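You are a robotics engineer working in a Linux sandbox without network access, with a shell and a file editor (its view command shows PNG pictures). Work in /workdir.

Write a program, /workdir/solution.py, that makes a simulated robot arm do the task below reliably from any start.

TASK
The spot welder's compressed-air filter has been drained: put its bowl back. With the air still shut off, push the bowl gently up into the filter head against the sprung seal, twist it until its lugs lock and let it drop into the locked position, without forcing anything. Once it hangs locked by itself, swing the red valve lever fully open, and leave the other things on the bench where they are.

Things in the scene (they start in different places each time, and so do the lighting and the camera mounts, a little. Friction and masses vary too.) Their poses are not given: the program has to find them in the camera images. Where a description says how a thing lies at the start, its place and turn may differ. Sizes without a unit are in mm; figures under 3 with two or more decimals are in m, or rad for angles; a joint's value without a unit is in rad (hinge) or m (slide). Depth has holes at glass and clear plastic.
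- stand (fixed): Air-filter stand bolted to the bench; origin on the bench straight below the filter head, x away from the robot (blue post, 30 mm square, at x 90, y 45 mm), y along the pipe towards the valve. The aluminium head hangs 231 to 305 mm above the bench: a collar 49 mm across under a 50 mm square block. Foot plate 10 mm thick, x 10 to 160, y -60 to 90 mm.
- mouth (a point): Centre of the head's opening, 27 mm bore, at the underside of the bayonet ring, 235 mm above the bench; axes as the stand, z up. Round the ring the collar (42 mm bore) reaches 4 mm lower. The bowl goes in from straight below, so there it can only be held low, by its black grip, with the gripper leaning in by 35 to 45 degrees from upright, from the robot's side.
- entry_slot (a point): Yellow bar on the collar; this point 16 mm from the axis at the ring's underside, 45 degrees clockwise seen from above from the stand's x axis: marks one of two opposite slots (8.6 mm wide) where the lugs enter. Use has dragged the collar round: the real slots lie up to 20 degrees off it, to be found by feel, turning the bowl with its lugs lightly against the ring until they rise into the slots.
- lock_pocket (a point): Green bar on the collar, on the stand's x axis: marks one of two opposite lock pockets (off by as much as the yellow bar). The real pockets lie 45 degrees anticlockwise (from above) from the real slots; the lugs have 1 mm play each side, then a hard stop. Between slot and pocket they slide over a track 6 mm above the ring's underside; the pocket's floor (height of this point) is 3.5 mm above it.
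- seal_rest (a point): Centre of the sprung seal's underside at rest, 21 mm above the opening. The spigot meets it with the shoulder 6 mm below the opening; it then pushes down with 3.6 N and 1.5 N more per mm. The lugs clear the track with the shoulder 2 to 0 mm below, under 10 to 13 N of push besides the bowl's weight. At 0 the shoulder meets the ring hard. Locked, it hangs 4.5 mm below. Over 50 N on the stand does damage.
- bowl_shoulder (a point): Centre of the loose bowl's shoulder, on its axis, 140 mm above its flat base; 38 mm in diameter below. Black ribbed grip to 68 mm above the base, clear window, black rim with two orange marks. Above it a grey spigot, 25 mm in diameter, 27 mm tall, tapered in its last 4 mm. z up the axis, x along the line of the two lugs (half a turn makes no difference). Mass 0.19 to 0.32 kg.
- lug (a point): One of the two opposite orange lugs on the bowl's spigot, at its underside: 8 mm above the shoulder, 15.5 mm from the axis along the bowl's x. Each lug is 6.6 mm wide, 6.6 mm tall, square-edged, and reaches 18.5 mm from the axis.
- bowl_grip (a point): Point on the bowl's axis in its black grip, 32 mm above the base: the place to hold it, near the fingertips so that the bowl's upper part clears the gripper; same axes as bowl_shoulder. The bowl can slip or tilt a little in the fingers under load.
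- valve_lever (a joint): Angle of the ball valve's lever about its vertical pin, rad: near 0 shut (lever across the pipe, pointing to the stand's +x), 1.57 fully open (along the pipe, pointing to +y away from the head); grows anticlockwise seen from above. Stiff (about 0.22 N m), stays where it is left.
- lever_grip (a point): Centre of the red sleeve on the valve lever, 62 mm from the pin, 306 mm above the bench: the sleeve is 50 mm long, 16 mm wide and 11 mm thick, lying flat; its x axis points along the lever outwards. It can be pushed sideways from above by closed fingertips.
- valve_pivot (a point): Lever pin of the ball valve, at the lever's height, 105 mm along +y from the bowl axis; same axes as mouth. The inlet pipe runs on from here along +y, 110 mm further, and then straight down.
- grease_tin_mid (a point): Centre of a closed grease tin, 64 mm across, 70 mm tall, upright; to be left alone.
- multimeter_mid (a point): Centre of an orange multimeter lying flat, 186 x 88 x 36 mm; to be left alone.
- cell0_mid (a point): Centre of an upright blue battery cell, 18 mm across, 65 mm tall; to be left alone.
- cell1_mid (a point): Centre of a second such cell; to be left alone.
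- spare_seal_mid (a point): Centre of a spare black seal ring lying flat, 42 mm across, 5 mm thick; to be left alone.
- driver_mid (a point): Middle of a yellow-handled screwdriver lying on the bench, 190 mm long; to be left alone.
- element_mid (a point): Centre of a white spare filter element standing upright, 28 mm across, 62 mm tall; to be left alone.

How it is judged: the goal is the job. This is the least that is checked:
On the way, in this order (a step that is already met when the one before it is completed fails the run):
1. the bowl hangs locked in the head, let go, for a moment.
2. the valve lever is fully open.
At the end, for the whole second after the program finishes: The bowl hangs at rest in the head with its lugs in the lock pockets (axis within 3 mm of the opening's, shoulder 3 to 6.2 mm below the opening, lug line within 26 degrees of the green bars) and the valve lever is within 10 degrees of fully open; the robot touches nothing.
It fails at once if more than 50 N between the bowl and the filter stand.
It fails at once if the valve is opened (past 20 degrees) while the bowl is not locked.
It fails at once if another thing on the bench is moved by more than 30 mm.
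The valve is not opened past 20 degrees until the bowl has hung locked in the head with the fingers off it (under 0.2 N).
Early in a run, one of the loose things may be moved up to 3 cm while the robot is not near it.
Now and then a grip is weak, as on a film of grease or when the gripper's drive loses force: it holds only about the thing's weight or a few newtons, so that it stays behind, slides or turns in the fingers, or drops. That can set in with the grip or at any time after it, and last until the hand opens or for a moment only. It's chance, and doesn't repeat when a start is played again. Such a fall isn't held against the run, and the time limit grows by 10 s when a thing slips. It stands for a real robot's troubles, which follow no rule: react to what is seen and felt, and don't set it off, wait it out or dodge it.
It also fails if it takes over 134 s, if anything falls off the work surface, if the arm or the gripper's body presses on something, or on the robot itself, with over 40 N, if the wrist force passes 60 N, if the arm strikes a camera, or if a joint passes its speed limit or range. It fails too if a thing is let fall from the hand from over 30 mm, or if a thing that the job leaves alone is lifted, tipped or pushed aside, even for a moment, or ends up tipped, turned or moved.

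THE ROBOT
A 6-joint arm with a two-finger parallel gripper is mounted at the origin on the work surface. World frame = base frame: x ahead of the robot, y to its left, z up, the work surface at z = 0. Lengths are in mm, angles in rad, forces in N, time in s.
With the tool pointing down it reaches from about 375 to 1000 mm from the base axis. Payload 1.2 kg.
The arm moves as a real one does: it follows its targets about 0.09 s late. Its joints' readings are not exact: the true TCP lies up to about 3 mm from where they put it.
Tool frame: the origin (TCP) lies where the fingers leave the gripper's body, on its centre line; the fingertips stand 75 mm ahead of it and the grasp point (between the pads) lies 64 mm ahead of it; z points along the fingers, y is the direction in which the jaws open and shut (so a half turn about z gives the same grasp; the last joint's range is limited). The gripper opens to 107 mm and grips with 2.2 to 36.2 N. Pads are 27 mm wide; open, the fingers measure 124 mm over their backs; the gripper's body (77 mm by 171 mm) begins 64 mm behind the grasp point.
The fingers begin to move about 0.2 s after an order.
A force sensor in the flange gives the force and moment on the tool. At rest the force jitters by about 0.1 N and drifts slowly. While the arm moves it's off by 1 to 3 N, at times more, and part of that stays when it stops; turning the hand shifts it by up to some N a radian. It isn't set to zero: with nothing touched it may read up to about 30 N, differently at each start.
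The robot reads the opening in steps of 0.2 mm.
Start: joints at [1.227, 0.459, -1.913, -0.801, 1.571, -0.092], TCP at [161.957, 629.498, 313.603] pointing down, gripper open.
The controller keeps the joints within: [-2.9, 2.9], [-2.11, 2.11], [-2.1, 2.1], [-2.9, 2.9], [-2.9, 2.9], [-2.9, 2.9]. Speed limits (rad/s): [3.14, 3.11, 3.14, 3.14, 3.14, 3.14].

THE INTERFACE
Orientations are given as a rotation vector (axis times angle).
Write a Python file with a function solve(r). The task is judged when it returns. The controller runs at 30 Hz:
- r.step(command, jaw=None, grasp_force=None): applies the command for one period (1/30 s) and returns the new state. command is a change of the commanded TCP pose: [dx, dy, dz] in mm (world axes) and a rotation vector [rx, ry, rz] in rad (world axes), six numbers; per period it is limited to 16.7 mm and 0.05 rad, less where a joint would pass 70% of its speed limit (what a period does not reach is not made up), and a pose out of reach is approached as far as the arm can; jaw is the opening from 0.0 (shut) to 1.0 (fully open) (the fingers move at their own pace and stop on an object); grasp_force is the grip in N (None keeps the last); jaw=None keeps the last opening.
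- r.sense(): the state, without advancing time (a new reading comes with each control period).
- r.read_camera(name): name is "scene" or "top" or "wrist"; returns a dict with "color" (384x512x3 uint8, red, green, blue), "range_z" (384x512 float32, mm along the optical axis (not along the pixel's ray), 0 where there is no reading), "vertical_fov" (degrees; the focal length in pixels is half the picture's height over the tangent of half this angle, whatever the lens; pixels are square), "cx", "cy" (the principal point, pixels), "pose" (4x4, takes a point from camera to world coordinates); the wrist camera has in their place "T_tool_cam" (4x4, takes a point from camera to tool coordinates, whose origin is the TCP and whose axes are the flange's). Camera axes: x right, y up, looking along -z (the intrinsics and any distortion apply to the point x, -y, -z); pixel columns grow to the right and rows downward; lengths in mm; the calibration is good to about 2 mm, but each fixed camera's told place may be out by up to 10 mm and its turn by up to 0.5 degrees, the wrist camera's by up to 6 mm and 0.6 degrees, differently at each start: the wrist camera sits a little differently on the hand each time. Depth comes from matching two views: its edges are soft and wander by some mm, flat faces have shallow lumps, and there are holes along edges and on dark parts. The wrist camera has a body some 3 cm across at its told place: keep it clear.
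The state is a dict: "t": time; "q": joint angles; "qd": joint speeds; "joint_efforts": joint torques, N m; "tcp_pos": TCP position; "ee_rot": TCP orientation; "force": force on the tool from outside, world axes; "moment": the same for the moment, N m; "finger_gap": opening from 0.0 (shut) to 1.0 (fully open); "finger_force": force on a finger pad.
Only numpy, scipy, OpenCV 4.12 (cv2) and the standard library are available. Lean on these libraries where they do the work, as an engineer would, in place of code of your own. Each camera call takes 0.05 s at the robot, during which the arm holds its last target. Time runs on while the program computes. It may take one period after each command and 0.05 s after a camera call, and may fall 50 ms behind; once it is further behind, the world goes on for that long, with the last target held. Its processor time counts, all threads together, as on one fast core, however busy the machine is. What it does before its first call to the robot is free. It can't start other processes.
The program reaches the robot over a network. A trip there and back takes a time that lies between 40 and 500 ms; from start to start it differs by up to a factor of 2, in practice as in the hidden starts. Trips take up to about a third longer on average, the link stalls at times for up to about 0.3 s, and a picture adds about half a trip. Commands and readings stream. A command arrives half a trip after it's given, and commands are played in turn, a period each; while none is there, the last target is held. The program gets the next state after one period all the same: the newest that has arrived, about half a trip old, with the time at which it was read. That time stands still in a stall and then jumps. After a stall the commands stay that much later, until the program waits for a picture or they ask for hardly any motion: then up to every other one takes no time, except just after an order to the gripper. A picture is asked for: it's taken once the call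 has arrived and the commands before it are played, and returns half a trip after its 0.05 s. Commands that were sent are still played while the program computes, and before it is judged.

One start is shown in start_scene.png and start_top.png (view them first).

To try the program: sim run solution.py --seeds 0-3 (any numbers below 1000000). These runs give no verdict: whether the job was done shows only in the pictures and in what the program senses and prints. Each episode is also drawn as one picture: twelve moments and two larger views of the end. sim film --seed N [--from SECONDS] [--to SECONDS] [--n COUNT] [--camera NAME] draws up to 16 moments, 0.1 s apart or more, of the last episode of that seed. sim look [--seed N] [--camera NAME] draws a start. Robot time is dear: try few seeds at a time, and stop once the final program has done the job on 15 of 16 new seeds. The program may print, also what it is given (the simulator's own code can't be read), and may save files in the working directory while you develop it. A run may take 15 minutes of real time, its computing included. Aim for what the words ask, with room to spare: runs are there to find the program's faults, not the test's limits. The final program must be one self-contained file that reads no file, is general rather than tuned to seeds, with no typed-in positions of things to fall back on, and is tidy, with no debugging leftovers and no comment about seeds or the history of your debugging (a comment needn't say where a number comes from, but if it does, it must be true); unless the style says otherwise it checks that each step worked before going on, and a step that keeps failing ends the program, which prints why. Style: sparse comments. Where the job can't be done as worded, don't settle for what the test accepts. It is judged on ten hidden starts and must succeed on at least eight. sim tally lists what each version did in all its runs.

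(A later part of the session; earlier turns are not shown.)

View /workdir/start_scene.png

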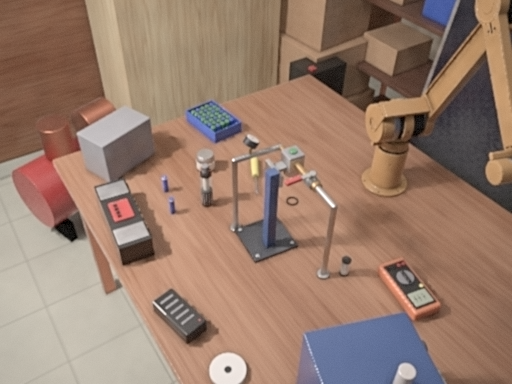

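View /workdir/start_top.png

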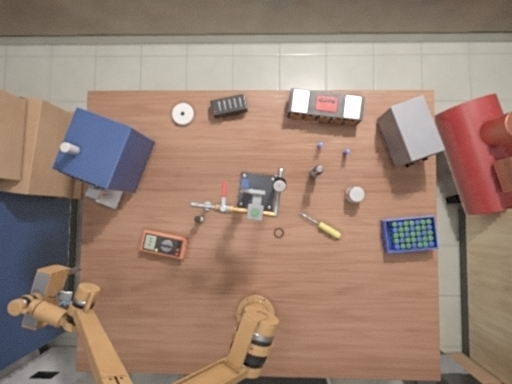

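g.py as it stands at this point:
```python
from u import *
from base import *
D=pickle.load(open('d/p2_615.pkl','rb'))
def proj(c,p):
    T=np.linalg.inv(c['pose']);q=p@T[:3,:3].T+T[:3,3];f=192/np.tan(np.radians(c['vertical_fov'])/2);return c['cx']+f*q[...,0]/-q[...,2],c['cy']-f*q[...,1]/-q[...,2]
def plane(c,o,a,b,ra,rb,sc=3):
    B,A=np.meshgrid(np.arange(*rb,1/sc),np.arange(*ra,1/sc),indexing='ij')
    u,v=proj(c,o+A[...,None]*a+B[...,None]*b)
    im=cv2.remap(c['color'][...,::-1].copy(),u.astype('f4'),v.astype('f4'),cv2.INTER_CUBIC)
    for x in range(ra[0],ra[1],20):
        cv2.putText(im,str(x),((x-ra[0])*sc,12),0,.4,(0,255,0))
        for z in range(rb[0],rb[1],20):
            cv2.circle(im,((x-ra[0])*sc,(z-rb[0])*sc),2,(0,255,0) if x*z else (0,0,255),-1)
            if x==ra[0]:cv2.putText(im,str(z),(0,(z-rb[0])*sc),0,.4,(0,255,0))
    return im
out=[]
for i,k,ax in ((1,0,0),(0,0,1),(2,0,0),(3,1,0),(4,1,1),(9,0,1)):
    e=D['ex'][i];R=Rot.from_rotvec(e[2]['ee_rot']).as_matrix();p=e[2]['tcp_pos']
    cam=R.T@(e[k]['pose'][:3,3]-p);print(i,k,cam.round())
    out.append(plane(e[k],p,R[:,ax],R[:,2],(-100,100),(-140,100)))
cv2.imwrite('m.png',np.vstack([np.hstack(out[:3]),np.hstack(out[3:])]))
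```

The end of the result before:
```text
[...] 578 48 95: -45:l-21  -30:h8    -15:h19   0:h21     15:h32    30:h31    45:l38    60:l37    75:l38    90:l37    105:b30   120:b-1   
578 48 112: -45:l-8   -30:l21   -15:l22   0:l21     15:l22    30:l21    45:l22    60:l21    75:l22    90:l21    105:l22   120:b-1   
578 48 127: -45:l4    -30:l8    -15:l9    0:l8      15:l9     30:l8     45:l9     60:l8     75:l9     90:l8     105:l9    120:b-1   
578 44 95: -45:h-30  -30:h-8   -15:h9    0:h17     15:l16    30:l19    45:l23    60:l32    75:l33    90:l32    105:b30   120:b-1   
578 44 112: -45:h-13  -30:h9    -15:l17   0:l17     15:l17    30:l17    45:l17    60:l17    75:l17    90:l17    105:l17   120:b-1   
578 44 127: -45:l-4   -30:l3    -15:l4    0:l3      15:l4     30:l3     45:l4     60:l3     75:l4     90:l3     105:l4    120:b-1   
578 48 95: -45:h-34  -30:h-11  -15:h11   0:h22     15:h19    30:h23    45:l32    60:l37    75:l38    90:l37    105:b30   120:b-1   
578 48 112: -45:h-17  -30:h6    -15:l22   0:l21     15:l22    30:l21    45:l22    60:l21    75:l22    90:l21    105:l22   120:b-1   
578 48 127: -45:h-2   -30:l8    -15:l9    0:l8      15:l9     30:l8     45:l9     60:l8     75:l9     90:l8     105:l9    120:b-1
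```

```bash
cd /workdir; cat > core.py <<'E'
"""Refit the air-filter bowl in its bayonet head, then open the ball valve."""
from itertools import product

import cv2
import numpy as np
from scipy.ndimage import map_coordinates
from scipy.optimize import least_squares
from scipy.spatial.transform import Rotation

DEG = np.pi / 180
DT = 1 / 30
UP = np.array([0., 0., 1.])

# Arm geometry.
SHOULDER_Z, UPPER_ARM, FOREARM, WRIST_LINK, WRIST_OFFSET, HAND = 263.58, 518.4, 379.15, 153.79, 59.96, 142.69
FLANGE = np.array([[0., -1, 0], [0, 0, -1], [1, 0, 0]])
JOINT_LIMITS = np.array([2.86, 2.08, 2.088, 2.86, 2.86, 2.86])
FLIPPED = np.array([0.45, 0.05, -1.35, 2.6, -1.57, 0.])
CAMERA_AT = np.array([70.5, 20.3, -83.1])
FULL_GAP, FULL_GRIP = 107., 36.2

# Bowl and head; bowl heights are above its base.
GRIP_Z, SHOULDER, LUG_TOP, BOWL_TOP, BOWL_R = 32., 140., 154.6, 167., 19.
MOUTH_Z, CAP_Z, LEVER_Z = 235., 307.5, 306.
SEARCH_FROM, SEARCH_SPAN, LOCK_TURN = -69 * DEG, 48 * DEG, 45 * DEG
CARRY_Z, UNDER_Z = 86., 59.
PICK_GAP = 66.


class Failure(Exception):
    pass


def rz(a):
    c, s = np.cos(a), np.sin(a)
    return np.array([[c, -s, 0], [s, c, 0], [0, 0, 1]])


def ry(a):
    c, s = np.cos(a), np.sin(a)
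    return np.array([[c, 0, s], [0, 1, 0], [-s, 0, c]])


def rotmat(v):
    return cv2.Rodrigues(np.asarray(v, float))[0]


def rotvec(R):
    return Rotation.from_matrix(R).as_rotvec()


def heading(a):
    return np.array([np.cos(a), np.sin(a), 0.])


def bearing(p):
    return np.arctan2(p[1], p[0])


def wrap(a, period=2 * np.pi):
    return (a + period / 2) % period - period / 2


def at_height(p, z):
    return np.array([p[0], p[1], z])


# ---------------------------------------------------------------- kinematics

def tool(azimuth, lean):
    """Fingers leaning from straight down towards the azimuth, wrist camera underneath."""
    return rz(azimuth) @ ry(np.pi - lean)


def forward(q):
    pitch = np.cumsum([q[1], -q[2], q[3]])
    links = np.array([UPPER_ARM, FOREARM, WRIST_LINK])
    R = rz(q[0]) @ ry(pitch[2]) @ rz(q[4]) @ ry(-q[5]) @ FLANGE
    wrist = rz(q[0]) @ [links @ np.sin(pitch), WRIST_OFFSET, SHOULDER_Z + links @ np.cos(pitch)]
    return wrist + HAND * R[:, 2], R


def inverse(p, R):
    """Joint angles with the wrist flipped (fifth joint negative)."""
    wrist = p - HAND * R[:, 2]
    reach = np.sqrt(max(wrist[0] ** 2 + wrist[1] ** 2 - WRIST_OFFSET ** 2, 1.))
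    q1 = bearing(wrist) - np.arctan2(WRIST_OFFSET, reach)
    M = rz(-q1) @ R @ FLANGE.T
    pitch = np.arctan2(-M[2, 1], M[0, 1]) % (2 * np.pi)
    x, z = reach - WRIST_LINK * np.sin(pitch), wrist[2] - SHOULDER_Z - WRIST_LINK * np.cos(pitch)
    bend = np.arccos(np.clip((x * x + z * z - UPPER_ARM ** 2 - FOREARM ** 2) / (2 * UPPER_ARM * FOREARM), -1, 1))
    q2 = np.arctan2(x, z) - np.arctan2(FOREARM * np.sin(bend), UPPER_ARM + FOREARM * np.cos(bend))
    return np.array([q1, q2, -bend, pitch - q2 - bend, -np.arccos(M[1, 1]), -np.arctan2(-M[1, 2], -M[1, 0])])


def reachable(p, R):
    q = inverse(p, R)
    return bool(np.all(abs(q) < JOINT_LIMITS) and q[2] < -0.35 and q[4] < -0.35)


def hold_pose(hold, lean):
    """TCP pose for a hold (x, y, z of the bowl's base, azimuth of the gripper)."""
    R = tool(hold[3], lean)
    # The bowl's axis passes far enough out on the pads to clear the lump on the gripper's back.
    out = 55 * np.cos(lean) - 81 * np.sin(lean) + BOWL_R + 4
    return hold[:3] + GRIP_Z * UP - 64 * R[:, 2] - out * heading(hold[3]), R


def along(waypoints, step=18.):
    """Evenly spaced holds on the straight legs between waypoints."""
    points = [waypoints[0]]
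    for a, b in zip(waypoints, waypoints[1:]):
        points += list(np.linspace(a, b, int(np.linalg.norm((b - a) * [1, 1, 1, 170]) / step) + 2)[1:])
    return points


# ---------------------------------------------------------------- clearance

def rod(a, b, radius):
    n = int(np.linalg.norm(np.subtract(b, a)) / 9) + 2
    return np.c_[np.linspace(a, b, n), np.full(n, radius)]


def stand_spheres(origin, yaw):
    parts = [rod((0, -68, 280), (0, 212, 280), 9), rod((0, 212, 280), (0, 212, 0), 9),
             rod((0, -68, 280), (148, -68, 280), 9), rod((148, -68, 280), (148, -68, 0), 9),
             rod((0, 85, 280), (0, 125, 280), 16), rod((0, 105, 303), (82, 105, 303), 11),
             rod((95, -68, 322), (95, -68, 326), 24), rod((90, 45, 0), (90, 45, 285), 21),
             rod((25, 0, 270), (66, 0, 270), 18), rod((66, -20, 270), (66, 50, 270), 18),
             rod((0, 0, 298), (0, 0, 300), 13)]
    parts += [rod((x, y, 263), (x, y, 303), 2) for x, y in product((-23, 0, 23), repeat=2)]
    parts += [rod(23 * heading(a) + 233 * UP, 23 * heading(a) + 260 * UP, 2) for a in np.arange(12) * 30 * DEG]
    spheres = np.vstack(parts)
    spheres[:, :3] = spheres[:, :3] @ rz(yaw).T + at_height(origin, 0)
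    return spheres


def to_segment(points, a, b):
    d, v = np.subtract(b, a), points - a
    return np.linalg.norm(v - np.clip(v @ d / (d @ d), 0, 1)[:, None] * d, axis=1)


def to_box(points, half_sizes, centre):
    return np.linalg.norm(np.maximum(abs(points - centre) - half_sizes, 0), axis=1)


def clearance(p, R, spheres, gap=PICK_GAP):
    """Least distance from the hand, wrist and forearm to spheres (x, y, z, radius)."""
    spheres = spheres[np.linalg.norm(spheres[:, :3] - p, axis=1) < 360]
    if not len(spheres):
        return 99.
    q = inverse(p, R)
    world, local = spheres[:, :3], (spheres[:, :3] - p) @ R
    wrist, side = p - HAND * R[:, 2], rz(q[0])[:, 1]
    hinge = wrist - WRIST_LINK * (rz(q[0]) @ ry(q[1] - q[2] + q[3]))[:, 2]
    elbow = hinge - FOREARM * (rz(q[0]) @ ry(q[1] - q[2]))[:, 2]
    distance = np.min([
        to_box(local, (23, 86, 49), (0, 0, -57)),
        to_box(np.c_[local[:, 0], abs(local[:, 1]), local[:, 2]], (14, 5, 42), (0, gap / 2 + 4, 33)),
        to_segment(local, (-38, 0, -18), (-30, 0, -35)) - 16,
        np.linalg.norm(local - CAMERA_AT, axis=1) - 22,
        to_segment(local, (0, 0, -110), (0, 0, -170)) - 23,
        to_segment(world, hinge, wrist) - 24,
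        to_segment(world, hinge + 5 * side, hinge - 104 * side) - 30,
        to_segment(world, hinge - 50 * side, elbow - 50 * side) - 24], axis=0)
    return (distance - spheres[:, 3]).min()


def route_clearance(waypoints, lean, spheres, need, loaded=False, gap=PICK_GAP):
    """Least clearance on a route of holds; gives up as soon as it is under what is needed."""
    holds = along(waypoints)
    poses = [hold_pose(h, lean) for h in holds]
    if not all(reachable(*pose) for pose in poses):
        return -99.
    least = 99.
    low = spheres[spheres[:, 2] < 200]
    for hold, pose in zip(holds, poses):
        least = min(least, clearance(*pose, spheres, gap))
        if loaded:
            aside = np.linalg.norm(low[:, :2] - hold[:2], axis=1) - BOWL_R
            least = min(least, (np.maximum(aside, hold[2] - low[:, 2]) - low[:, 3]).min())
        if least < need:
            break
    return least


# ---------------------------------------------------------------- vision

class View:
    """One picture; `mount` is the wrist camera's correction (shift, turn)."""

    def __init__(self, shot, state=None, mount=None):
        self.shot, self.state, self.mount = shot, state, mount
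        self.rgb, self.depth = shot["color"], shot["range_z"]
        self.hue, self.sat, self.val = cv2.split(cv2.cvtColor(self.rgb, cv2.COLOR_RGB2HSV))
        self.focal = self.rgb.shape[0] / 2 / np.tan(shot["vertical_fov"] * DEG / 2)
        self.centre = np.array([shot["cx"], shot["cy"]])

    def camera(self, mount=None):
        if self.state is None:
            return self.shot["pose"][:3, 3], self.shot["pose"][:3, :3]
        mount = self.mount if mount is None else mount
        T, R = self.shot["T_tool_cam"], rotmat(self.state["ee_rot"])
        return self.state["tcp_pos"] + R @ (T[:3, 3] + mount[:3]), R @ T[:3, :3] @ rotmat(mount[3:])

    def project(self, points, mount=None):
        """Column, row and depth of world points."""
        origin, R = self.camera(mount)
        c = (points - origin) @ R * [1, -1, -1]
        return np.concatenate([self.centre + self.focal * c[..., :2] / c[..., 2:], c[..., 2:]], axis=-1)

    def unproject(self, u, v, depth):
        origin, R = self.camera()
        rays = np.stack([(u - self.centre[0]) / self.focal, (self.centre[1] - v) / self.focal, -np.ones_like(u)], -1)
        return origin + (rays * np.asarray(depth)[..., None]) @ R.T

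    def cloud(self):
        v, u = np.indices(self.depth.shape)
        return self.unproject(u, v, np.where(self.depth > 0, self.depth, np.nan))

    def sample(self, image, points):
        uv = self.project(points)
        return map_coordinates(image.astype(np.float32), [uv[..., 1], uv[..., 0]], order=1)

    def green(self):
        return (self.hue > 45) & (self.hue < 90) & (self.sat > 60)

    def red(self):
        return ((self.hue < 6) | (self.hue > 170)) & (self.sat > 90)

    def smooth(self):
        """Pixels away from depth edges."""
        return cv2.morphologyEx(self.depth, cv2.MORPH_GRADIENT, np.ones((3, 3))) < 0.04 * self.depth


def blobs(mask, least=1):
    """Connected regions, largest first."""
    _, labels, stats, _ = cv2.connectedComponentsWithStats(mask.astype(np.uint8))
    areas = stats[1:, cv2.CC_STAT_AREA]
    return [labels == i + 1 for i in np.argsort(-areas) if areas[i] >= least]


def flat_distance(points, p):
    return np.linalg.norm(points[..., :2] - p[:2], axis=-1)


def on_bench(points):
    return (points[..., 0] > 200) & (points[..., 0] < 850) & (abs(points[..., 1]) < 600)


def rough_stand(top):
    points = top.cloud()
    high = on_bench(points) & (abs(points[..., 2] - LEVER_Z) < 30)
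    for cap in blobs(high & top.green(), 8):
        head = np.median(points[cap], axis=0)
        for sleeve in blobs(high & top.red() & (abs(flat_distance(points, head) - 122) < 40), 15):
            return at_height(head, CAP_Z), bearing(np.median(points[sleeve], axis=0) - head) - bearing((62, 105))
    return None


def rough_bowl(top, head):
    """The one slim, free-standing thing of the bowl's height."""
    points = top.cloud()
    found = []
    for blob in blobs(on_bench(points) & (points[..., 2] > 100), 8):
        part = points[blob]
        height = np.percentile(part[:, 2], 85)
        centre = np.median(part[part[:, 2] > height - 15], axis=0)
        if len(part) < 200 and abs(height - BOWL_TOP) < 30 and flat_distance(centre, head) > 60:
            rise = points[..., 2][flat_distance(points, centre) < 45].max() - height
            found.append((abs(height - BOWL_TOP) + rise - min(len(part), 50), at_height(centre, BOWL_TOP)))
    return min(found, key=lambda f: f[0])[1] if found else None


def see_cap(view, near):
    """Column, row and depth of the middle of the head's green cap."""
    points = view.cloud()
    found = blobs(view.green() & (flat_distance(points, near) < 45) & (points[..., 2] > CAP_Z - 15), 100)
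    if not found:
        return None
    whole = next(b for b in blobs(view.green(), 100) if (b & found[0]).any())
    v, u = np.nonzero(whole)
    return np.array([u.mean(), v.mean(), np.median(view.depth[found[0]]) + 3])


def see_spigot(view, near):
    """Column, row and depth of the spigot's top, seen from above: a grey disc in a black ring."""
    points = view.cloud()
    tops = blobs((flat_distance(points, near) < 60) & (abs(points[..., 2] - BOWL_TOP) < 10) & (view.sat < 70), 200)
    if not tops:
        return None
    centre = np.median(points[tops[0]], axis=0)
    depth = view.project(centre)[2]
    centre = view.unproject(*view.project(centre)[:2], depth + 4)
    spokes = np.array([heading(a) for a in np.arange(72) * 5 * DEG])
    radii = np.arange(8, 17, 0.2)
    grey = view.rgb[..., 2]
    for _ in range(2):
        profile = view.sample(grey, centre + spokes[:, None] * radii[:, None])
        edge = radii[2:-2][np.argmax(profile[:, :-4] - profile[:, 4:], axis=1)]
        fit = least_squares(lambda c: spokes[:, :2] @ c[:2] + c[2] - edge, [0, 0, 12.5], loss="cauchy", f_scale=0.3)
        centre[:2] += fit.x[:2]
    if abs(fit.x[2] - 12.3) > 1.5 or np.median(abs(fit.fun)) > 0.5:
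        return None
    return view.project(centre)


def lug_angle(views, axis):
    """Direction of the line through the two orange lugs."""
    angles = np.arange(180) * DEG
    patch = np.array([(s * r, t, 0) for s in (-1, 1) for r in (14, 15, 16, 17) for t in np.arange(-3.5, 3.6)])
    points = np.array([patch @ rz(a).T for a in angles]) + at_height(axis, LUG_TOP)
    score = sum(v.sample(v.rgb[..., 0].astype(int) - v.rgb[..., 2], points).mean(axis=1) for v in views)
    weight = np.maximum(score - (score.max() + np.median(score)) / 2, 0)
    return np.angle(weight @ np.exp(2j * angles)) / 2


def adjust(sightings, heights):
    """Fit the landmarks and the wrist camera's mounting error to sightings (view, landmark number, pixel)."""
    def residuals(x):
        marks = x[6:].reshape(-1, 3)
        seen = [(view.project(marks[i], x[:6]) - pixel) / [0.5, 0.5, 2] for view, i, pixel in sightings]
        return np.r_[np.ravel(seen), x[:3] / 3, x[3:6] / 0.005, (marks[:, 2] - heights) / 1.5]

    start = {i: view.unproject(*pixel) for view, i, pixel in sightings}
    fit = least_squares(residuals, np.r_[np.zeros(6), np.ravel([start[i] for i in range(len(heights))])],
                        x_scale="jac")
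    return fit.x[:6], fit.x[6:].reshape(-1, 3), abs(fit.fun).max()


def pipe_yaw(views, head, rough):
    """The stand's turn, from the top of the pipe that runs through the head."""
    points = np.vstack([v.cloud()[v.smooth()] for v in views])
    local = (points - head) @ rz(rough)
    local = local[(abs(local[:, 0]) < 35) & (local[:, 1] > 35) & (local[:, 1] < 200) & (abs(local[:, 2] + 26) < 9)]
    if len(local) < 200:
        return rough

    def off_surface(x):
        across = (local @ rz(x[0]))[:, 0]
        return np.hypot(across, local[:, 2] + CAP_Z - 280) - np.where(abs(local[:, 1] - 105) < 31, 14, 7.5)

    return rough + least_squares(off_surface, [0.], loss="cauchy").x[0]


def clutter_spheres(clouds, bowl, stand):
    """Things on the bench as columns of spheres, without the bowl and the stand."""
    points = np.vstack(clouds)
    points = points[(points[:, 2] > 24) & (points[:, 2] < 200) & (flat_distance(points, bowl) > 32)
                    & ((flat_distance(points, bowl) < 420) | (flat_distance(points, stand) < 320))
                    & (np.hypot(points[:, 0], points[:, 1]) > 200)]
    cells, index, count = np.unique(np.round(points[:, :2] / 10), axis=0, return_inverse=True, return_counts=True)
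    height = np.zeros(len(cells))
    np.maximum.at(height, index.ravel(), points[:, 2])
    columns = np.c_[cells * 10, height - 4, np.full(len(cells), 4.)][count >= 2]
    return np.vstack([columns, columns * [1, 1, 0.6, 1]])


# ---------------------------------------------------------------- motion

class Arm:
    """Keeps the commanded pose and streams motions to the robot."""

    def __init__(self, robot):
        self.robot = robot
        self.state = robot.sense()
        self.mount = np.zeros(6)
        self.history = [self.state]
        self.adopt_pose()

    def adopt_pose(self):
        self.p, self.R = self.state["tcp_pos"].copy(), rotmat(self.state["ee_rot"])

    def send(self, p, R, **gripper):
        self.state = self.robot.step(np.r_[p - self.p, rotvec(R @ self.R.T)], **gripper)
        self.p, self.R = p, R
        if self.state["t"] > self.history[-1]["t"]:
            self.history.append(self.state)

    def wait(self, seconds, **gripper):
        for _ in range(max(round(seconds / DT), 1)):
            self.send(self.p, self.R, **gripper)

    def settle(self, seconds=0.15):
        """Wait until the readings are from after the last command."""
        start = self.state["t"]
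        for _ in range(90):
            self.wait(DT)
            recent = [s for s in self.history[-20:] if s["t"] >= self.state["t"] - seconds]
            spread = np.ptp([np.r_[s["tcp_pos"], 150 * s["q"][3:]] for s in recent], axis=0).max()
            if self.state["t"] > start + 0.45 + seconds and len(recent) > 2 and spread < 0.15:
                return

    def follow(self, path, speed=350., turn=1.2, ramp=0.35):
        """Run along path(0..1) -> pose, with speed in mm/s and turn in rad/s."""
        knots = np.linspace(0, 1, 41)
        poses = [path(k) for k in knots]
        times = np.cumsum([0] + [max(np.linalg.norm(b[0] - a[0]) / speed,
                                     np.linalg.norm(rotvec(b[1] @ a[1].T)) / turn, 1e-5)
                                 for a, b in zip(poses, poses[1:])])
        n = int((times[-1] + ramp) / DT) + 1
        pace = np.minimum(np.minimum(np.arange(1, n + 1), np.arange(n, 0, -1)), ramp / DT)
        for k in np.interp(np.cumsum(pace) / pace.sum() * times[-1], times, knots):
            self.send(*path(k))

    def line(self, p, R=None, **pace):
        p0, R0 = self.p, self.R
        turn = np.zeros(3) if R is None else rotvec(R @ R0.T)
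        self.follow(lambda k: (p0 + k * (p - p0), rotmat(k * turn) @ R0), **pace)

    def swing(self, p, R, **pace):
        """Move in joint space."""
        if not reachable(p, R):
            raise Failure("a pose is out of the arm's reach")
        q0, q1 = inverse(self.p, self.R), inverse(p, R)
        self.follow(lambda k: forward(q0 + k * (q1 - q0)), **pace)

    def flip_wrist(self):
        """With the wrist as it starts, the elbow cannot fold enough to lean in low so near the base."""
        q0 = self.state["q"]
        crossing = q0[4] / (q0[4] - FLIPPED[4])
        pitch0, pitch1 = (q[1] - q[2] + q[3] for q in (q0, FLIPPED))

        def path(k):
            # The hand's pitch stands still while the fifth joint passes its singularity.
            q = q0 + k * (FLIPPED - q0)
            share = np.interp(k, [0, crossing - 0.08, crossing + 0.08, 1], [0, 0.5, 0.5, 1])
            q[3] = pitch0 + share * (pitch1 - pitch0) - q[1] + q[2]
            return forward(q)

        self.follow(path, speed=450., turn=1.35)
        self.settle()
        self.adopt_pose()
        if self.state["q"][4] > -0.5:
            raise Failure("the wrist did not turn over")

    def picture(self, name="wrist"):
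        if name != "wrist":
            return View(self.robot.read_camera(name))
        self.wait(0.3)
        shot = self.robot.read_camera(name)
        self.wait(2 * DT)
        return View(shot, self.state, self.mount)

    def look(self, target, azimuth, lean, distance, slant):
        """Picture of the target along a ray `slant` from straight down."""
        for extra in np.arange(0, 0.5, 0.04):
            R = tool(azimuth, lean + extra)
            p = target - distance * tool(azimuth, max(slant, lean + extra - 0.24))[:, 2] - R @ CAMERA_AT
            if reachable(p, R):
                break
        self.swing(p, R)
        return self.picture()
E
cat > devwrap.py <<'E'

import pickle as _pk, time as _tm, traceback as _tb
class _Log:
    def __init__(s,r): s.r=r;s.states=[];s.pics=[];s.cmds=[]
    def sense(s): return s.r.sense()
    def step(s,c,**k):
        st=s.r.step(c,**k);s.states.append(st);s.cmds.append((np.array(c),k));return st
    def read_camera(s,n):
        c=s.r.read_camera(n);s.pics.append((n,len(s.states),c));return c
_solve=solve
def solve(r):
    np.set_printoptions(precision=2,suppress=True,linewidth=160)
    L=_Log(r)
    try:_solve(L)
    except Exception:_tb.print_exc(file=__import__('sys').stdout)
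    tag=int(abs(L.pics[0][2]['pose'][0,3]*1000))%100000
    print('log',tag,'t',L.states[-1]['t'])
    _pk.dump((L.states,L.cmds,L.pics),open(f'/workdir/d/log_{tag}.pkl','wb'))
E
cat > e1.py <<'E'

def solve(r):
    arm=Arm(r);top=arm.picture('top');head,yaw=rough_stand(top);bowl=rough_bowl(top,head);print(head,yaw/DEG,bowl)
    arm.flip_wrist();print('flip',arm.state['t'],arm.state['q'])
    S=[]
    for da,le in((-.55,.6),(.75,.75)):
        v=arm.look(head,bearing(head)+da,le,215,le+.22);S.append((v,0,see_cap(v,head)))
    arm.line(arm.p+60*UP)
    for da in(.85,-.85):
        v=arm.look(bowl,bearing(bowl)+da,.15,215,0);S.append((v,1,see_spigot(v,bowl)));bowl=v.unproject(*S[-1][2])
    arm.mount[:],(head,bowl),res=adjust(S,np.array([CAP_Z,163]))
    V=[s[0] for s in S];yaw=pipe_yaw(V[:2],head,yaw);lug=lug_angle(V[2:],bowl)
    print(arm.state['t'],'mount',arm.mount[:3],arm.mount[3:]/DEG,head,bowl,res,'yaw',yaw/DEG,'lug',lug/DEG,[lug_angle([v],bowl)/DEG for v in V[2:]])
E
cat core.py e1.py devwrap.py > dev.py; sim run dev.py --seeds 0-5
```

```text
seed 0: stopped at 0.43 s: the program stopped with an error, or used up its computing time (0.43 s)
  peaks (forces smoothed over 0.04 s; joint_speed as a share of its limit): {'wrist_N': 0.02, 'joint_speed': 0.0}
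  printed:
    Traceback (most recent call last):
      File "/workdir/dev.py", line 483, in solve
        print('log',tag,'t',L.states[-1]['t'])
                            ~~~~~~~~^^^^
    IndexError: list index out of range
    Traceback (most recent call last):
      File "/workdir/dev.py", line 480, in solve
        try:_solve(L)
            ~~~~~~^^^
      File "/workdir/dev.py", line 456, in solve
        arm=Arm(r);top=arm.picture('top');head,yaw=rough_stand(top);bowl=rough_bowl(top,head);print(head,yaw/DEG,bowl)
                                          ^^^^^^^^
    TypeError: cannot unpack non-iterable NoneType object
seed 1: stopped at 0.67 s: the program stopped with an error, or used up its computing time (0.67 s)
  peaks (forces smoothed over 0.04 s; joint_speed as a share of its limit): {'wrist_N': 0.02, 'joint_speed': 0.0}
  printed:
    Traceback (most recent call last):
      File "/workdir/dev.py", line 483, in solve
        print('log',tag,'t',L.states[-1]['t'])
                            ~~~~~~~~^^^^
    IndexError: list index out of range
    Traceback (most recent call last):
      File "/workdir/dev.py", line 480, in solve
        try:_solve(L)
            ~~~~~~^^^
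      File "/workdir/dev.py", line 456, in solve
        arm=Arm(r);top=arm.picture('top');head,yaw=rough_stand(top);bowl=rough_bowl(top,head);print(head,yaw/DEG,bowl)
                                          ^^^^^^^^
    TypeError: cannot unpack non-iterable NoneType object
seed 2: stopped at 0.57 s: the program stopped with an error, or used up its computing time (0.57 s)
  peaks (forces smoothed over 0.04 s; joint_speed as a share of its limit): {'wrist_N': 0.02, 'joint_speed': 0.0}
  printed:
    Traceback (most recent call last):
      File "/workdir/dev.py", line 483, in solve
        print('log',tag,'t',L.states[-1]['t'])
                            ~~~~~~~~^^^^
    IndexError: list index out of range
    Traceback (most recent call last):
      File "/workdir/dev.py", line 480, in solve
        try:_solve(L)
            ~~~~~~^^^
      File "/workdir/dev.py", line 456, in solve
        arm=Arm(r);top=arm.picture('top');head,yaw=rough_stand(top);bowl=rough_bowl(top,head);print(head,yaw/DEG,bowl)
                                          ^^^^^^^^
    TypeError: cannot unpack non-iterable NoneType object
seed 3: stopped at 0.53 s: the program stopped with an error, or used up its computing time (0.53 s)
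  peaks (forces smoothed over 0.04 s; joint_speed as a share of its limit): {'wrist_N': 0.02, 'joint_speed': 0.0}
  printed:
    Traceback (most recent call last):
      File "/workdir/dev.py", line 483, in solve
        print('log',tag,'t',L.states[-1]['t'])
                            ~~~~~~~~^^^^
    IndexError: list index out of range
    Traceback (most recent call last):
      File "/workdir/dev.py", line 480, in solve
        try:_solve(L)
            ~~~~~~^^^
      File "/workdir/dev.py", line 456, in solve
        arm=Arm(r);top=arm.picture('top');head,yaw=rough_stand(top);bowl=rough_bowl(top,head);print(head,yaw/DEG,bowl)
                                          ^^^^^^^^
    TypeError: cannot unpack non-iterable NoneType object
seed 4: stopped at 0.53 s: the program stopped with an error, or used up its computing time (0.53 s)
  peaks (forces smoothed over 0.04 s; joint_speed as a share of its limit): {'wrist_N': 0.02, 'joint_speed': 0.0}
  printed:
    Traceback (most recent call last):
      File "/workdir/dev.py", line 483, in solve
        print('log',tag,'t',L.states[-1]['t'])
                            ~~~~~~~~^^^^
    IndexError: list index out of range
    Traceback (most recent call last):
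      File "/workdir/dev.py", line 480, in solve
        try:_solve(L)
            ~~~~~~^^^
      File "/workdir/dev.py", line 456, in solve
        arm=Arm(r);top=arm.picture('top');head,yaw=rough_stand(top);bowl=rough_bowl(top,head);print(head,yaw/DEG,bowl)
                                          ^^^^^^^^
    TypeError: cannot unpack non-iterable NoneType object
seed 5: stopped at 0.66 s: the program stopped with an error, or used up its computing time (0.66 s)
  peaks (forces smoothed over 0.04 s; joint_speed as a share of its limit): {'wrist_N': 0.02, 'joint_speed': 0.0}
  printed:
    Traceback (most recent call last):
      File "/workdir/dev.py", line 483, in solve
        print('log',tag,'t',L.states[-1]['t'])
                            ~~~~~~~~^^^^
    IndexError: list index out of range
    Traceback (most recent call last):
      File "/workdir/dev.py", line 480, in solve
        try:_solve(L)
            ~~~~~~^^^
      File "/workdir/dev.py", line 456, in solve
        arm=Arm(r);top=arm.picture('top');head,yaw=rough_stand(top);bowl=rough_bowl(top,head);print(head,yaw/DEG,bowl)
                                          ^^^^^^^^
    TypeError: cannot unpack non-iterable NoneType object
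6 run
```

```bash
cd /workdir; python3 -c "
from core import *
import glob,pickle
np.set_printoptions(precision=1,suppress=True)
for f in sorted(glob.glob('d/start*')):
    t=View(pickle.load(open(f,'rb'))['top']);P=t.cloud();hi=on_bench(P)&(abs(P[...,2]-306)<30)
    g=hi&(t.hue>45)&(t.hue<90);print([(g&(t.sat>s)).sum() for s in (30,40,50,60,80)],[b.sum() for b in blobs(hi&t.green())],[b.sum() for b in blobs(hi&t.red())],rough_stand(t))
"
```

```text
[np.int64(42), np.int64(24), np.int64(10), np.int64(0), np.int64(0)] [] [np.int64(35)] None
[np.int64(50), np.int64(29), np.int64(12), np.int64(0), np.int64(0)] [] [np.int64(26)] None
[np.int64(42), np.int64(22), np.int64(8), np.int64(0), np.int64(0)] [] [np.int64(26)] None
[np.int64(42), np.int64(24), np.int64(9), np.int64(0), np.int64(0)] [] [np.int64(27)] None
[np.int64(38), np.int64(22), np.int64(8), np.int64(0), np.int64(0)] [] [np.int64(22)] None
[np.int64(42), np.int64(24), np.int64(9), np.int64(0), np.int64(0)] [] [np.int64(31)] None
[np.int64(51), np.int64(28), np.int64(9), np.int64(0), np.int64(0)] [] [np.int64(27)] None
```

```bash
cd /workdir; python3 - <<'E'
s=open('core.py').read()
a=s.index('def rough_stand');b=s.index('def rough_bowl')
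s=s[:a]+'''def rough_stand(top):
    """The head's green cap, and the turn at which the stand's model covers most of the high points."""
    points = top.cloud()
    high = on_bench(points) & (abs(points[..., 2] - 295) < 40)
    greenness = cv2.blur(top.rgb.astype(np.float32) @ np.float32([-1, 1.5, -0.5]), (5, 5))
    greenness[~(high & top.green(25))] = 0
    for cap in blobs(greenness > greenness.max() / 2, 4):
        head = at_height(np.median(points[cap], axis=0), CAP_Z)
        near = points[high & (flat_distance(points, head) < 230)] - head
        model = stand_spheres(np.zeros(3), 0)
        tree = cKDTree(model[model[:, 2] > 260, :2])
        yaws = bearing(head) + np.arange(-60, 61, 2) * DEG
        misfit = [np.minimum(tree.query((near @ rz(yaw))[:, :2])[0], 30).mean() for yaw in yaws]
        if min(misfit) < 16:
            return head, yaws[np.argmin(misfit)]
    return None


'''+s[b:]
s=s.replace('''    def green(self):
        return (self.hue > 45) & (self.hue < 90) & (self.sat > 60)''','''    def green(self, saturation=65):
        return (self.hue > 40) & (self.hue < 92) & (self.sat > saturation)''')
s=s.replace("from scipy.spatial.transform","from scipy.spatial import cKDTree\nfrom scipy.spatial.transform")
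open('core.py','w').write(s)
E
python3 -c "
from core import *
import glob,pickle,time
np.set_printoptions(precision=1,suppress=True)
for f in sorted(glob.glob('d/start*')):
    t=View(pickle.load(open(f,'rb'))['top']);t0=time.time();h,y=rough_stand(t);print(h,y/DEG,rough_bowl(t,h),time.time()-t0)
D=pickle.load(open('d/p2_615.pkl','rb'));m=np.zeros(6);V=[View(c,c['s'],m) for c in D['pics']]
h=np.array([615,66,307.]);b=np.array([500,-241,167.])
S=[(V[i],0,see_cap(V[i],h)) for i in(9,10)]+[(V[i],1,see_spigot(V[i],b)) for i in (12,13)];print([s[2] for s in S])
t0=time.time();m[:],(h,b),r=adjust(S,np.array([CAP_Z,163]));print(m,h,b,r,time.time()-t0,pipe_yaw(V[9:11],h,-.17)/DEG,lug_angle(V[13:14],b)/DEG,time.time()-t0)
q=D['pics'][9]['s'];print(inverse(q['tcp_pos'],rotmat(q['ee_rot'])),q['q'],forward(q['q']),tool(.5,.7))
"
```

```text
[615.7  66.8 307.5] -11.804099627930787 [ 500.3 -241.7  167. ] 0.16508197784423828
[577.7  -9.1 307.5] 3.094613119308262 [ 528.5 -337.7  167. ] 0.12028217315673828
[552.   56.2 307.5] -8.185917047268124 [ 441.7 -281.4  167. ] 0.12001848220825195
[578.5 183.7 307.5] 9.616932884027115 [ 521.4 -439.6  167. ] 0.1307845115661621
[515.7  62.1 307.5] -9.132195076812767 [ 533.6 -266.4  167. ] 0.13740229606628418
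[461.4 139.3 307.5] -5.196131621328232 [ 416.7 -132.6  167. ] 0.13106083869934082
[535.6 127.9 307.5] -2.5723312777601337 [ 542.3 -198.1  167. ] 0.11955475807189941
[array([256.6, 199.3, 186.5]), array([249.6, 202. , 189.7]), None, array([230.3, 200.3, 212.7])]
Traceback (most recent call last):
  File "<string>", line 10, in <module>
    t0=time.time();m[:],(h,b),r=adjust(S,np.array([CAP_Z,163]));print(m,h,b,r,time.time()-t0,pipe_yaw(V[9:11],h,-.17)/DEG,lug_angle(V[13:14],b)/DEG,time.time()-t0)
                                ~~~~~~^^^^^^^^^^^^^^^^^^^^^^^^^
  File "/workdir/core.py", line 334, in adjust
    start = {i: view.unproject(*pixel) for view, i, pixel in sightings}
                ~~~~~~~~~~~~~~^^^^^^^^
TypeError: core.View.unproject() argument after * must be an iterable, not NoneType
```

```bash
cd /workdir; python3 - <<'E'
s=open('core.py').read()
a=s.index('    def swing');b=s.index('    def flip_wrist')
s=s[:a]+'''    def travel(self, p, R, **pace):
        """Move in joint space, arching over the obstacles where needed."""
        q0, q1 = inverse(self.p, self.R), inverse(p, R)
        for rise in (0, 40, 80, 130, 190):
            def path(k):
                point, turn = forward(q0 + k * (q1 - q0))
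                return point + rise * np.sin(np.pi * k) ** 0.7 * UP, turn

            poses = [path(k) for k in np.linspace(0.04, 0.96, 16)]
            if all(reachable(*pose) and clearance(*pose, self.obstacles, FULL_GAP) > 14 for pose in poses):
                return self.follow(path, **pace)
        raise Failure("no free way to the next pose")

'''+s[b:]
s=s.replace("        self.history = [self.state]\n","        self.history = [self.state]\n        self.obstacles = np.zeros((0, 4))\n")
s=s.replace("            if reachable(p, R):\n                break\n        self.swing(p, R)","            if reachable(p, R):\n                break\n        self.travel(p, R)")
s=s.replace("np.sin(np.pi * k) ** 0.7","(4 * k * max(1 - k, 0)) ** 0.8")
s+='''

# ---------------------------------------------------------------- planning

def hold_at(p, z, azimuth):
    return np.array([p[0], p[1], z, azimuth])


def shifted(hold, back=0., up=0., direction=None):
    return hold + np.r_[up * UP - back * heading(hold[3] if direction is None else direction), 0]


def pick_route(grasp):
    return [shifted(grasp, 85, 175), shifted(grasp, 60, 60), grasp]


def turning_range(head, yaw, lean, stand):
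    """Gripper azimuths, from the stand's x axis, that are free at the head; the last run of them."""
    free = []
    for psi in np.arange(110, -11, -5) * DEG:
        if route_clearance([hold_at(head, z, yaw + psi) for z in (UNDER_Z, 86)], lean, stand, 8) >= 8:
            free.insert(0, psi)
        elif free:
            break
    return free


def carry_route(start, under, lean, spheres):
    """From over the bench to under the head: straight if it can be, otherwise by a via point."""
    entries = [[shifted(under, 62, CARRY_Z - UNDER_Z, d), shifted(under, 62, 0, d), under]
               for d in under[3] + np.array([35, 0, 70, -35]) * DEG]
    for entry in entries:
        if route_clearance(entry, lean, spheres, 7, True) < 7:
            continue
        middle = (start + entry[0]) / 2
        vias = [base + np.r_[out * heading(bearing(base)), 0]
                for out in (0, 50, -50, 100) for base in (middle, np.r_[start[:3], under[3]],
                                                          np.r_[middle[:3], under[3]], np.r_[middle[:3], start[3]])]
        for via in vias:
            if route_clearance([start, via, entry[0]], lean, spheres, 9, True) >= 9:
                return [start, via] + entry
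    return None


def plan_fitting(bowl, lug, head, yaw, stand, clutter):
    """A grasp from which the bowl can be carried in and turned: (lean, grasp, route, free azimuths)."""
    spheres = np.vstack([stand, clutter])
    for lean in np.array([45, 43]) * DEG:
        free = turning_range(head, yaw, lean, stand)
        starts = [psi for psi in free if psi + SEARCH_SPAN + 15 * DEG <= free[-1]]
        for psi in sorted(starts, key=lambda a: abs(a - 9 * DEG)):
            azimuth = bearing(bowl) + wrap(lug - SEARCH_FROM + psi - bearing(bowl), np.pi)
            for side in (0, -np.sign(azimuth - bearing(bowl))):
                grasp = hold_at(bowl, 0, azimuth + side * np.pi)
                lifted = shifted(grasp, up=CARRY_Z)
                if route_clearance(pick_route(grasp) + [lifted], lean, spheres, 10) >= 10:
                    route = carry_route(lifted, hold_at(head, UNDER_Z, yaw + psi), lean, spheres)
                    if route:
                        return lean, grasp, route, (yaw + free[0], yaw + free[-1])
    return None
'''
open('core.py','w').write(s)
E
cat > e1.py <<'E'

def solve(r):
    arm=Arm(r);top=arm.picture('top');head,yaw=rough_stand(top);bowl=rough_bowl(top,head);print(head,yaw/DEG,bowl)
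    arm.obstacles=stand_spheres(head,yaw);h0=head
    arm.flip_wrist();print('flip',arm.state['t'],arm.state['q'])
    S=[]
    for da,le in((-.55,.55),(.75,.7)):
        v=arm.look(head,bearing(head)+da,le,225,le+.22);S.append((v,0,see_cap(v,head)))
    for da in(.85,-.85):
        v=arm.look(bowl,bearing(bowl)+da,.15,215,0);S.append((v,1,see_spigot(v,bowl)));bowl=v.unproject(*S[-1][2])
    arm.mount[:],(head,bowl),res=adjust(S,np.array([CAP_Z,163]))
    V=[s[0] for s in S];yaw=pipe_yaw(V[:2],head,yaw);lug=lug_angle(V[2:],bowl)
    print(arm.state['t'],'mount',arm.mount[:3],arm.mount[3:]/DEG,head,bowl,res,'yaw',yaw/DEG,'lug',lug/DEG,[lug_angle([v],bowl)/DEG for v in V[2:]])
    stand=stand_spheres(head,yaw)
    clutter=clutter_spheres([v.cloud()[v.smooth()&(v.depth>190)] for v in V]+[top.cloud()[top.smooth()]+head-h0],bowl,head)
    plan=plan_fitting(bowl,lug,head,yaw,stand,clutter);print(plan)
    if plan is None:return
    lean,grasp,route,free=plan
    arm.obstacles=np.vstack([stand,rod(at_height(bowl,0),at_height(bowl,150),19)])
    def go(h,**k):
        global H
        a=H;arm.follow(lambda x:hold_pose(a+x*(h-a),lean),**k);H=h
    global H
    pr=pick_route(grasp);arm.wait(DT,jaw=PICK_GAP/FULL_GAP,grasp_force=FULL_GRIP)
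    arm.travel(*hold_pose(pr[0],lean));H=pr[0];go(pr[1],speed=250);arm.picture();go(grasp,speed=100);arm.picture();arm.settle()
    def rep(t):print(t,round(arm.state['t'],2),arm.state['force'],arm.state['moment'],arm.state['finger_gap']*107,arm.state['finger_force'],arm.state['tcp_pos']-arm.p)
    rep('open');arm.wait(1.2,jaw=0);arm.picture();rep('shut')
    for h in route[:-1]:go(h,speed=150,turn=.8)
    arm.picture();arm.picture('scene');arm.picture('top');rep('standoff');go(route[-1],speed=80);arm.settle();arm.picture();rep('under')
    go(shifted(H,up=6),speed=20);arm.settle();f0=arm.state['force'];rep('base')
    while H[2]<83 and np.linalg.norm(arm.state['force']-f0)<4:
        H=shifted(H,up=2.5*DT if H[2]<76 else 1.2*DT);arm.send(*hold_pose(H,lean))
    arm.wait(1);rep('contact');print(H)
    if H[2]>76:
        a=H[3]
        while H[3]<a+48*DEG and np.linalg.norm(arm.state['force']-f0)<20:
            H=H+[0,0,0,6*DEG*DT];arm.send(*hold_pose(H,lean))
        arm.wait(1);rep('swept')
    arm.picture();arm.picture('scene')
E
cat core.py e1.py devwrap.py > dev.py; sim run dev.py --seeds 0-2
```

```text
seed 0: ran (55.39 s, 0.32 s of it while the program computed)
  peaks (forces smoothed over 0.04 s; joint_speed as a share of its limit): {'wrist_N': 3.22, 'joint_speed': 0.51}
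  printed:
    [615.76  66.71 307.5 ] -11.816681044664413 [ 499.98 -240.9   167.  ]
    flip 4.1083 [ 0.5   0.04 -1.4   2.58 -1.48  0.04]
    13.2417 mount [ 3.05 -0.75  2.89] [ 0.19  0.06 -0.09] [611.71  63.47 307.45] [ 498.31 -263.29  162.36] 1.4399269226949372 yaw -11.535402949022885 lug -14.845664498351889 [np.float64(-14.879738741047035), np.float64(-14.808287154917226)]
    (np.float64(0.7853981633974483), array([ 498.31, -263.29,    0.  ,    0.95]), [array([ 498.31, -263.29,   86.  ,    0.95]), array([ 526.57, -112.26,   86.  ,    0.37]), array([554.84,  38.78,  86.  ,  -0.2 ]), array([554.84,  38.78,  59.  ,  -0.2 ]), array([611.71,  63.47,  59.  ,  -0.2 ])], (np.float64(-0.20133076200471295), np.float64(1.7185314151890496)))
    open 20.18 [  3.1    0.65 -36.73] [-0.86  0.95 -0.01] 66.07620831772199 0.0 [ 0.08  0.1  -0.21]
    shut 22.15 [  2.94   0.86 -37.08] [-0.86  1.04  0.02] 37.47605844885725 36.19872987270355 [ 0.05 -0.   -0.24]
    standoff 27.67 [ -0.61   7.51 -38.92] [0.81 1.52 0.13] 37.47605844885725 36.199838519096375 [ 0.07 -0.19 -0.18]
    under 31.21 [ -0.4    7.06 -38.83] [0.83 1.5  0.13] 37.47605844885725 36.199833154678345 [ 0.01 -0.   -0.2 ]
    base 32.5 [ -0.52   7.83 -39.09] [0.83 1.51 0.14] 37.47605844885725 36.199899315834045 [ 0.05  0.   -0.12]
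    contact 43.73 [ -0.38   7.62 -39.2 ] [0.83 1.53 0.15] 37.47605844885725 36.20007812976837 [ 0.05  0.01 -0.11]
    [611.71  63.47  83.    -0.2 ]
    swept 52.72 [  1.45   1.69 -39.99] [-0.69  1.48  0.03] 37.47605844885725 36.20007276535034 [ 0.06 -0.06 -0.29]
    log 12968 t 53.4667
seed 1: ran (17.29 s, 0.43 s of it while the program computed)
  peaks (forces smoothed over 0.04 s; joint_speed as a share of its limit): {'wrist_N': 2.12, 'joint_speed': 0.51}
  printed:
    [578.41 183.48 307.5 ] 9.599927047317685 [ 522.33 -440.43  167.  ]
    flip 4.5083 [ 0.5   0.04 -1.4   2.58 -1.48  0.04]
    15.3833 mount [1.82 3.41 2.73] [ 0.16 -0.09 -0.11] [588.34 168.37 308.57] [ 556.14 -474.94  162.56] 1.3238876766189236 yaw 9.758628120318127 lug -76.48586079390066 [np.float64(-77.65219244798845), np.float64(-75.19562123695032)]
    None
    log 90514 t 15.3833
seed 2: ran (52.17 s, 0.3 s of it while the program computed)
  peaks (forces smoothed over 0.04 s; joint_speed as a share of its limit): {'wrist_N': 26.13, 'joint_speed': 0.51}
  printed:
    [552.01  56.25 307.5 ] -8.181688127573693 [ 441.74 -280.98  167.  ]
    flip 4.3083 [ 0.5   0.04 -1.4   2.58 -1.48  0.04]
    13.8333 mount [ 3.98 -1.12  0.27] [ 0.21  0.05 -0.01] [545.62  52.55 306.88] [ 450.57 -277.07  162.14] 1.4695068034346122 yaw -9.324651208282475 lug -73.41329424481438 [np.float64(-73.55922892877858), np.float64(-73.25583974027096)]
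    (np.float64(0.7853981633974483), array([ 450.57, -277.07,    0.  ,    0.1 ]), [array([ 450.57, -277.07,   86.  ,    0.1 ]), array([ 487.84, -141.52,   86.  ,    0.05]), array([525.11,  -5.96,  86.  ,   0.01]), array([525.11,  -5.96,  59.  ,   0.01]), array([545.62,  52.55,  59.  ,   0.01])], (np.float64(-0.2500123277843132), np.float64(1.7571163120091657)))
    open 20.35 [ -3.78  -2.59 -25.2 ] [-0.4   0.27  0.06] 66.07620831772199 0.0 [ 0.11  0.06 -0.21]
    shut 22.55 [ -4.03  -2.77 -25.15] [-0.44  0.31  0.07] 37.47605844885725 36.19463860988617 [ 0.12  0.01 -0.24]
    standoff 27.68 [ -3.33  -2.83 -26.55] [-0.38  0.61  0.07] 37.47605844885725 36.19595468044281 [ 0.14 -0.04 -0.22]
    under 31.54 [ -3.65  -3.21 -27.05] [-0.41  0.62  0.06] 37.47605844885725 36.196078062057495 [ 0.09  0.1  -0.25]
    base 32.85 [ -3.79  -2.7  -27.24] [-0.4   0.61  0.07] 37.47605844885725 36.19601547718048 [ 0.11  0.1  -0.17]
    contact 43.8 [ -4.14  -2.42 -40.71] [-0.4   2.46  0.11] 37.47605844885725 36.19609236717224 [-0.24  0.08 -0.51]
    [545.62  52.55  82.72   0.01]
    swept 49.16 [ -6.23  -0.82 -50.75] [-2.    3.3   0.25] 37.47605844885725 36.1940199136734 [-0.21 -0.27 -1.02]
    log 5450 t 50.125
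seed 0 drawn, picture: /workdir/pics/film_19_0.png
seed 1 drawn, picture: /workdir/pics/film_19_1.png
seed 2 drawn, picture: /workdir/pics/film_19_2.png
3 run
```

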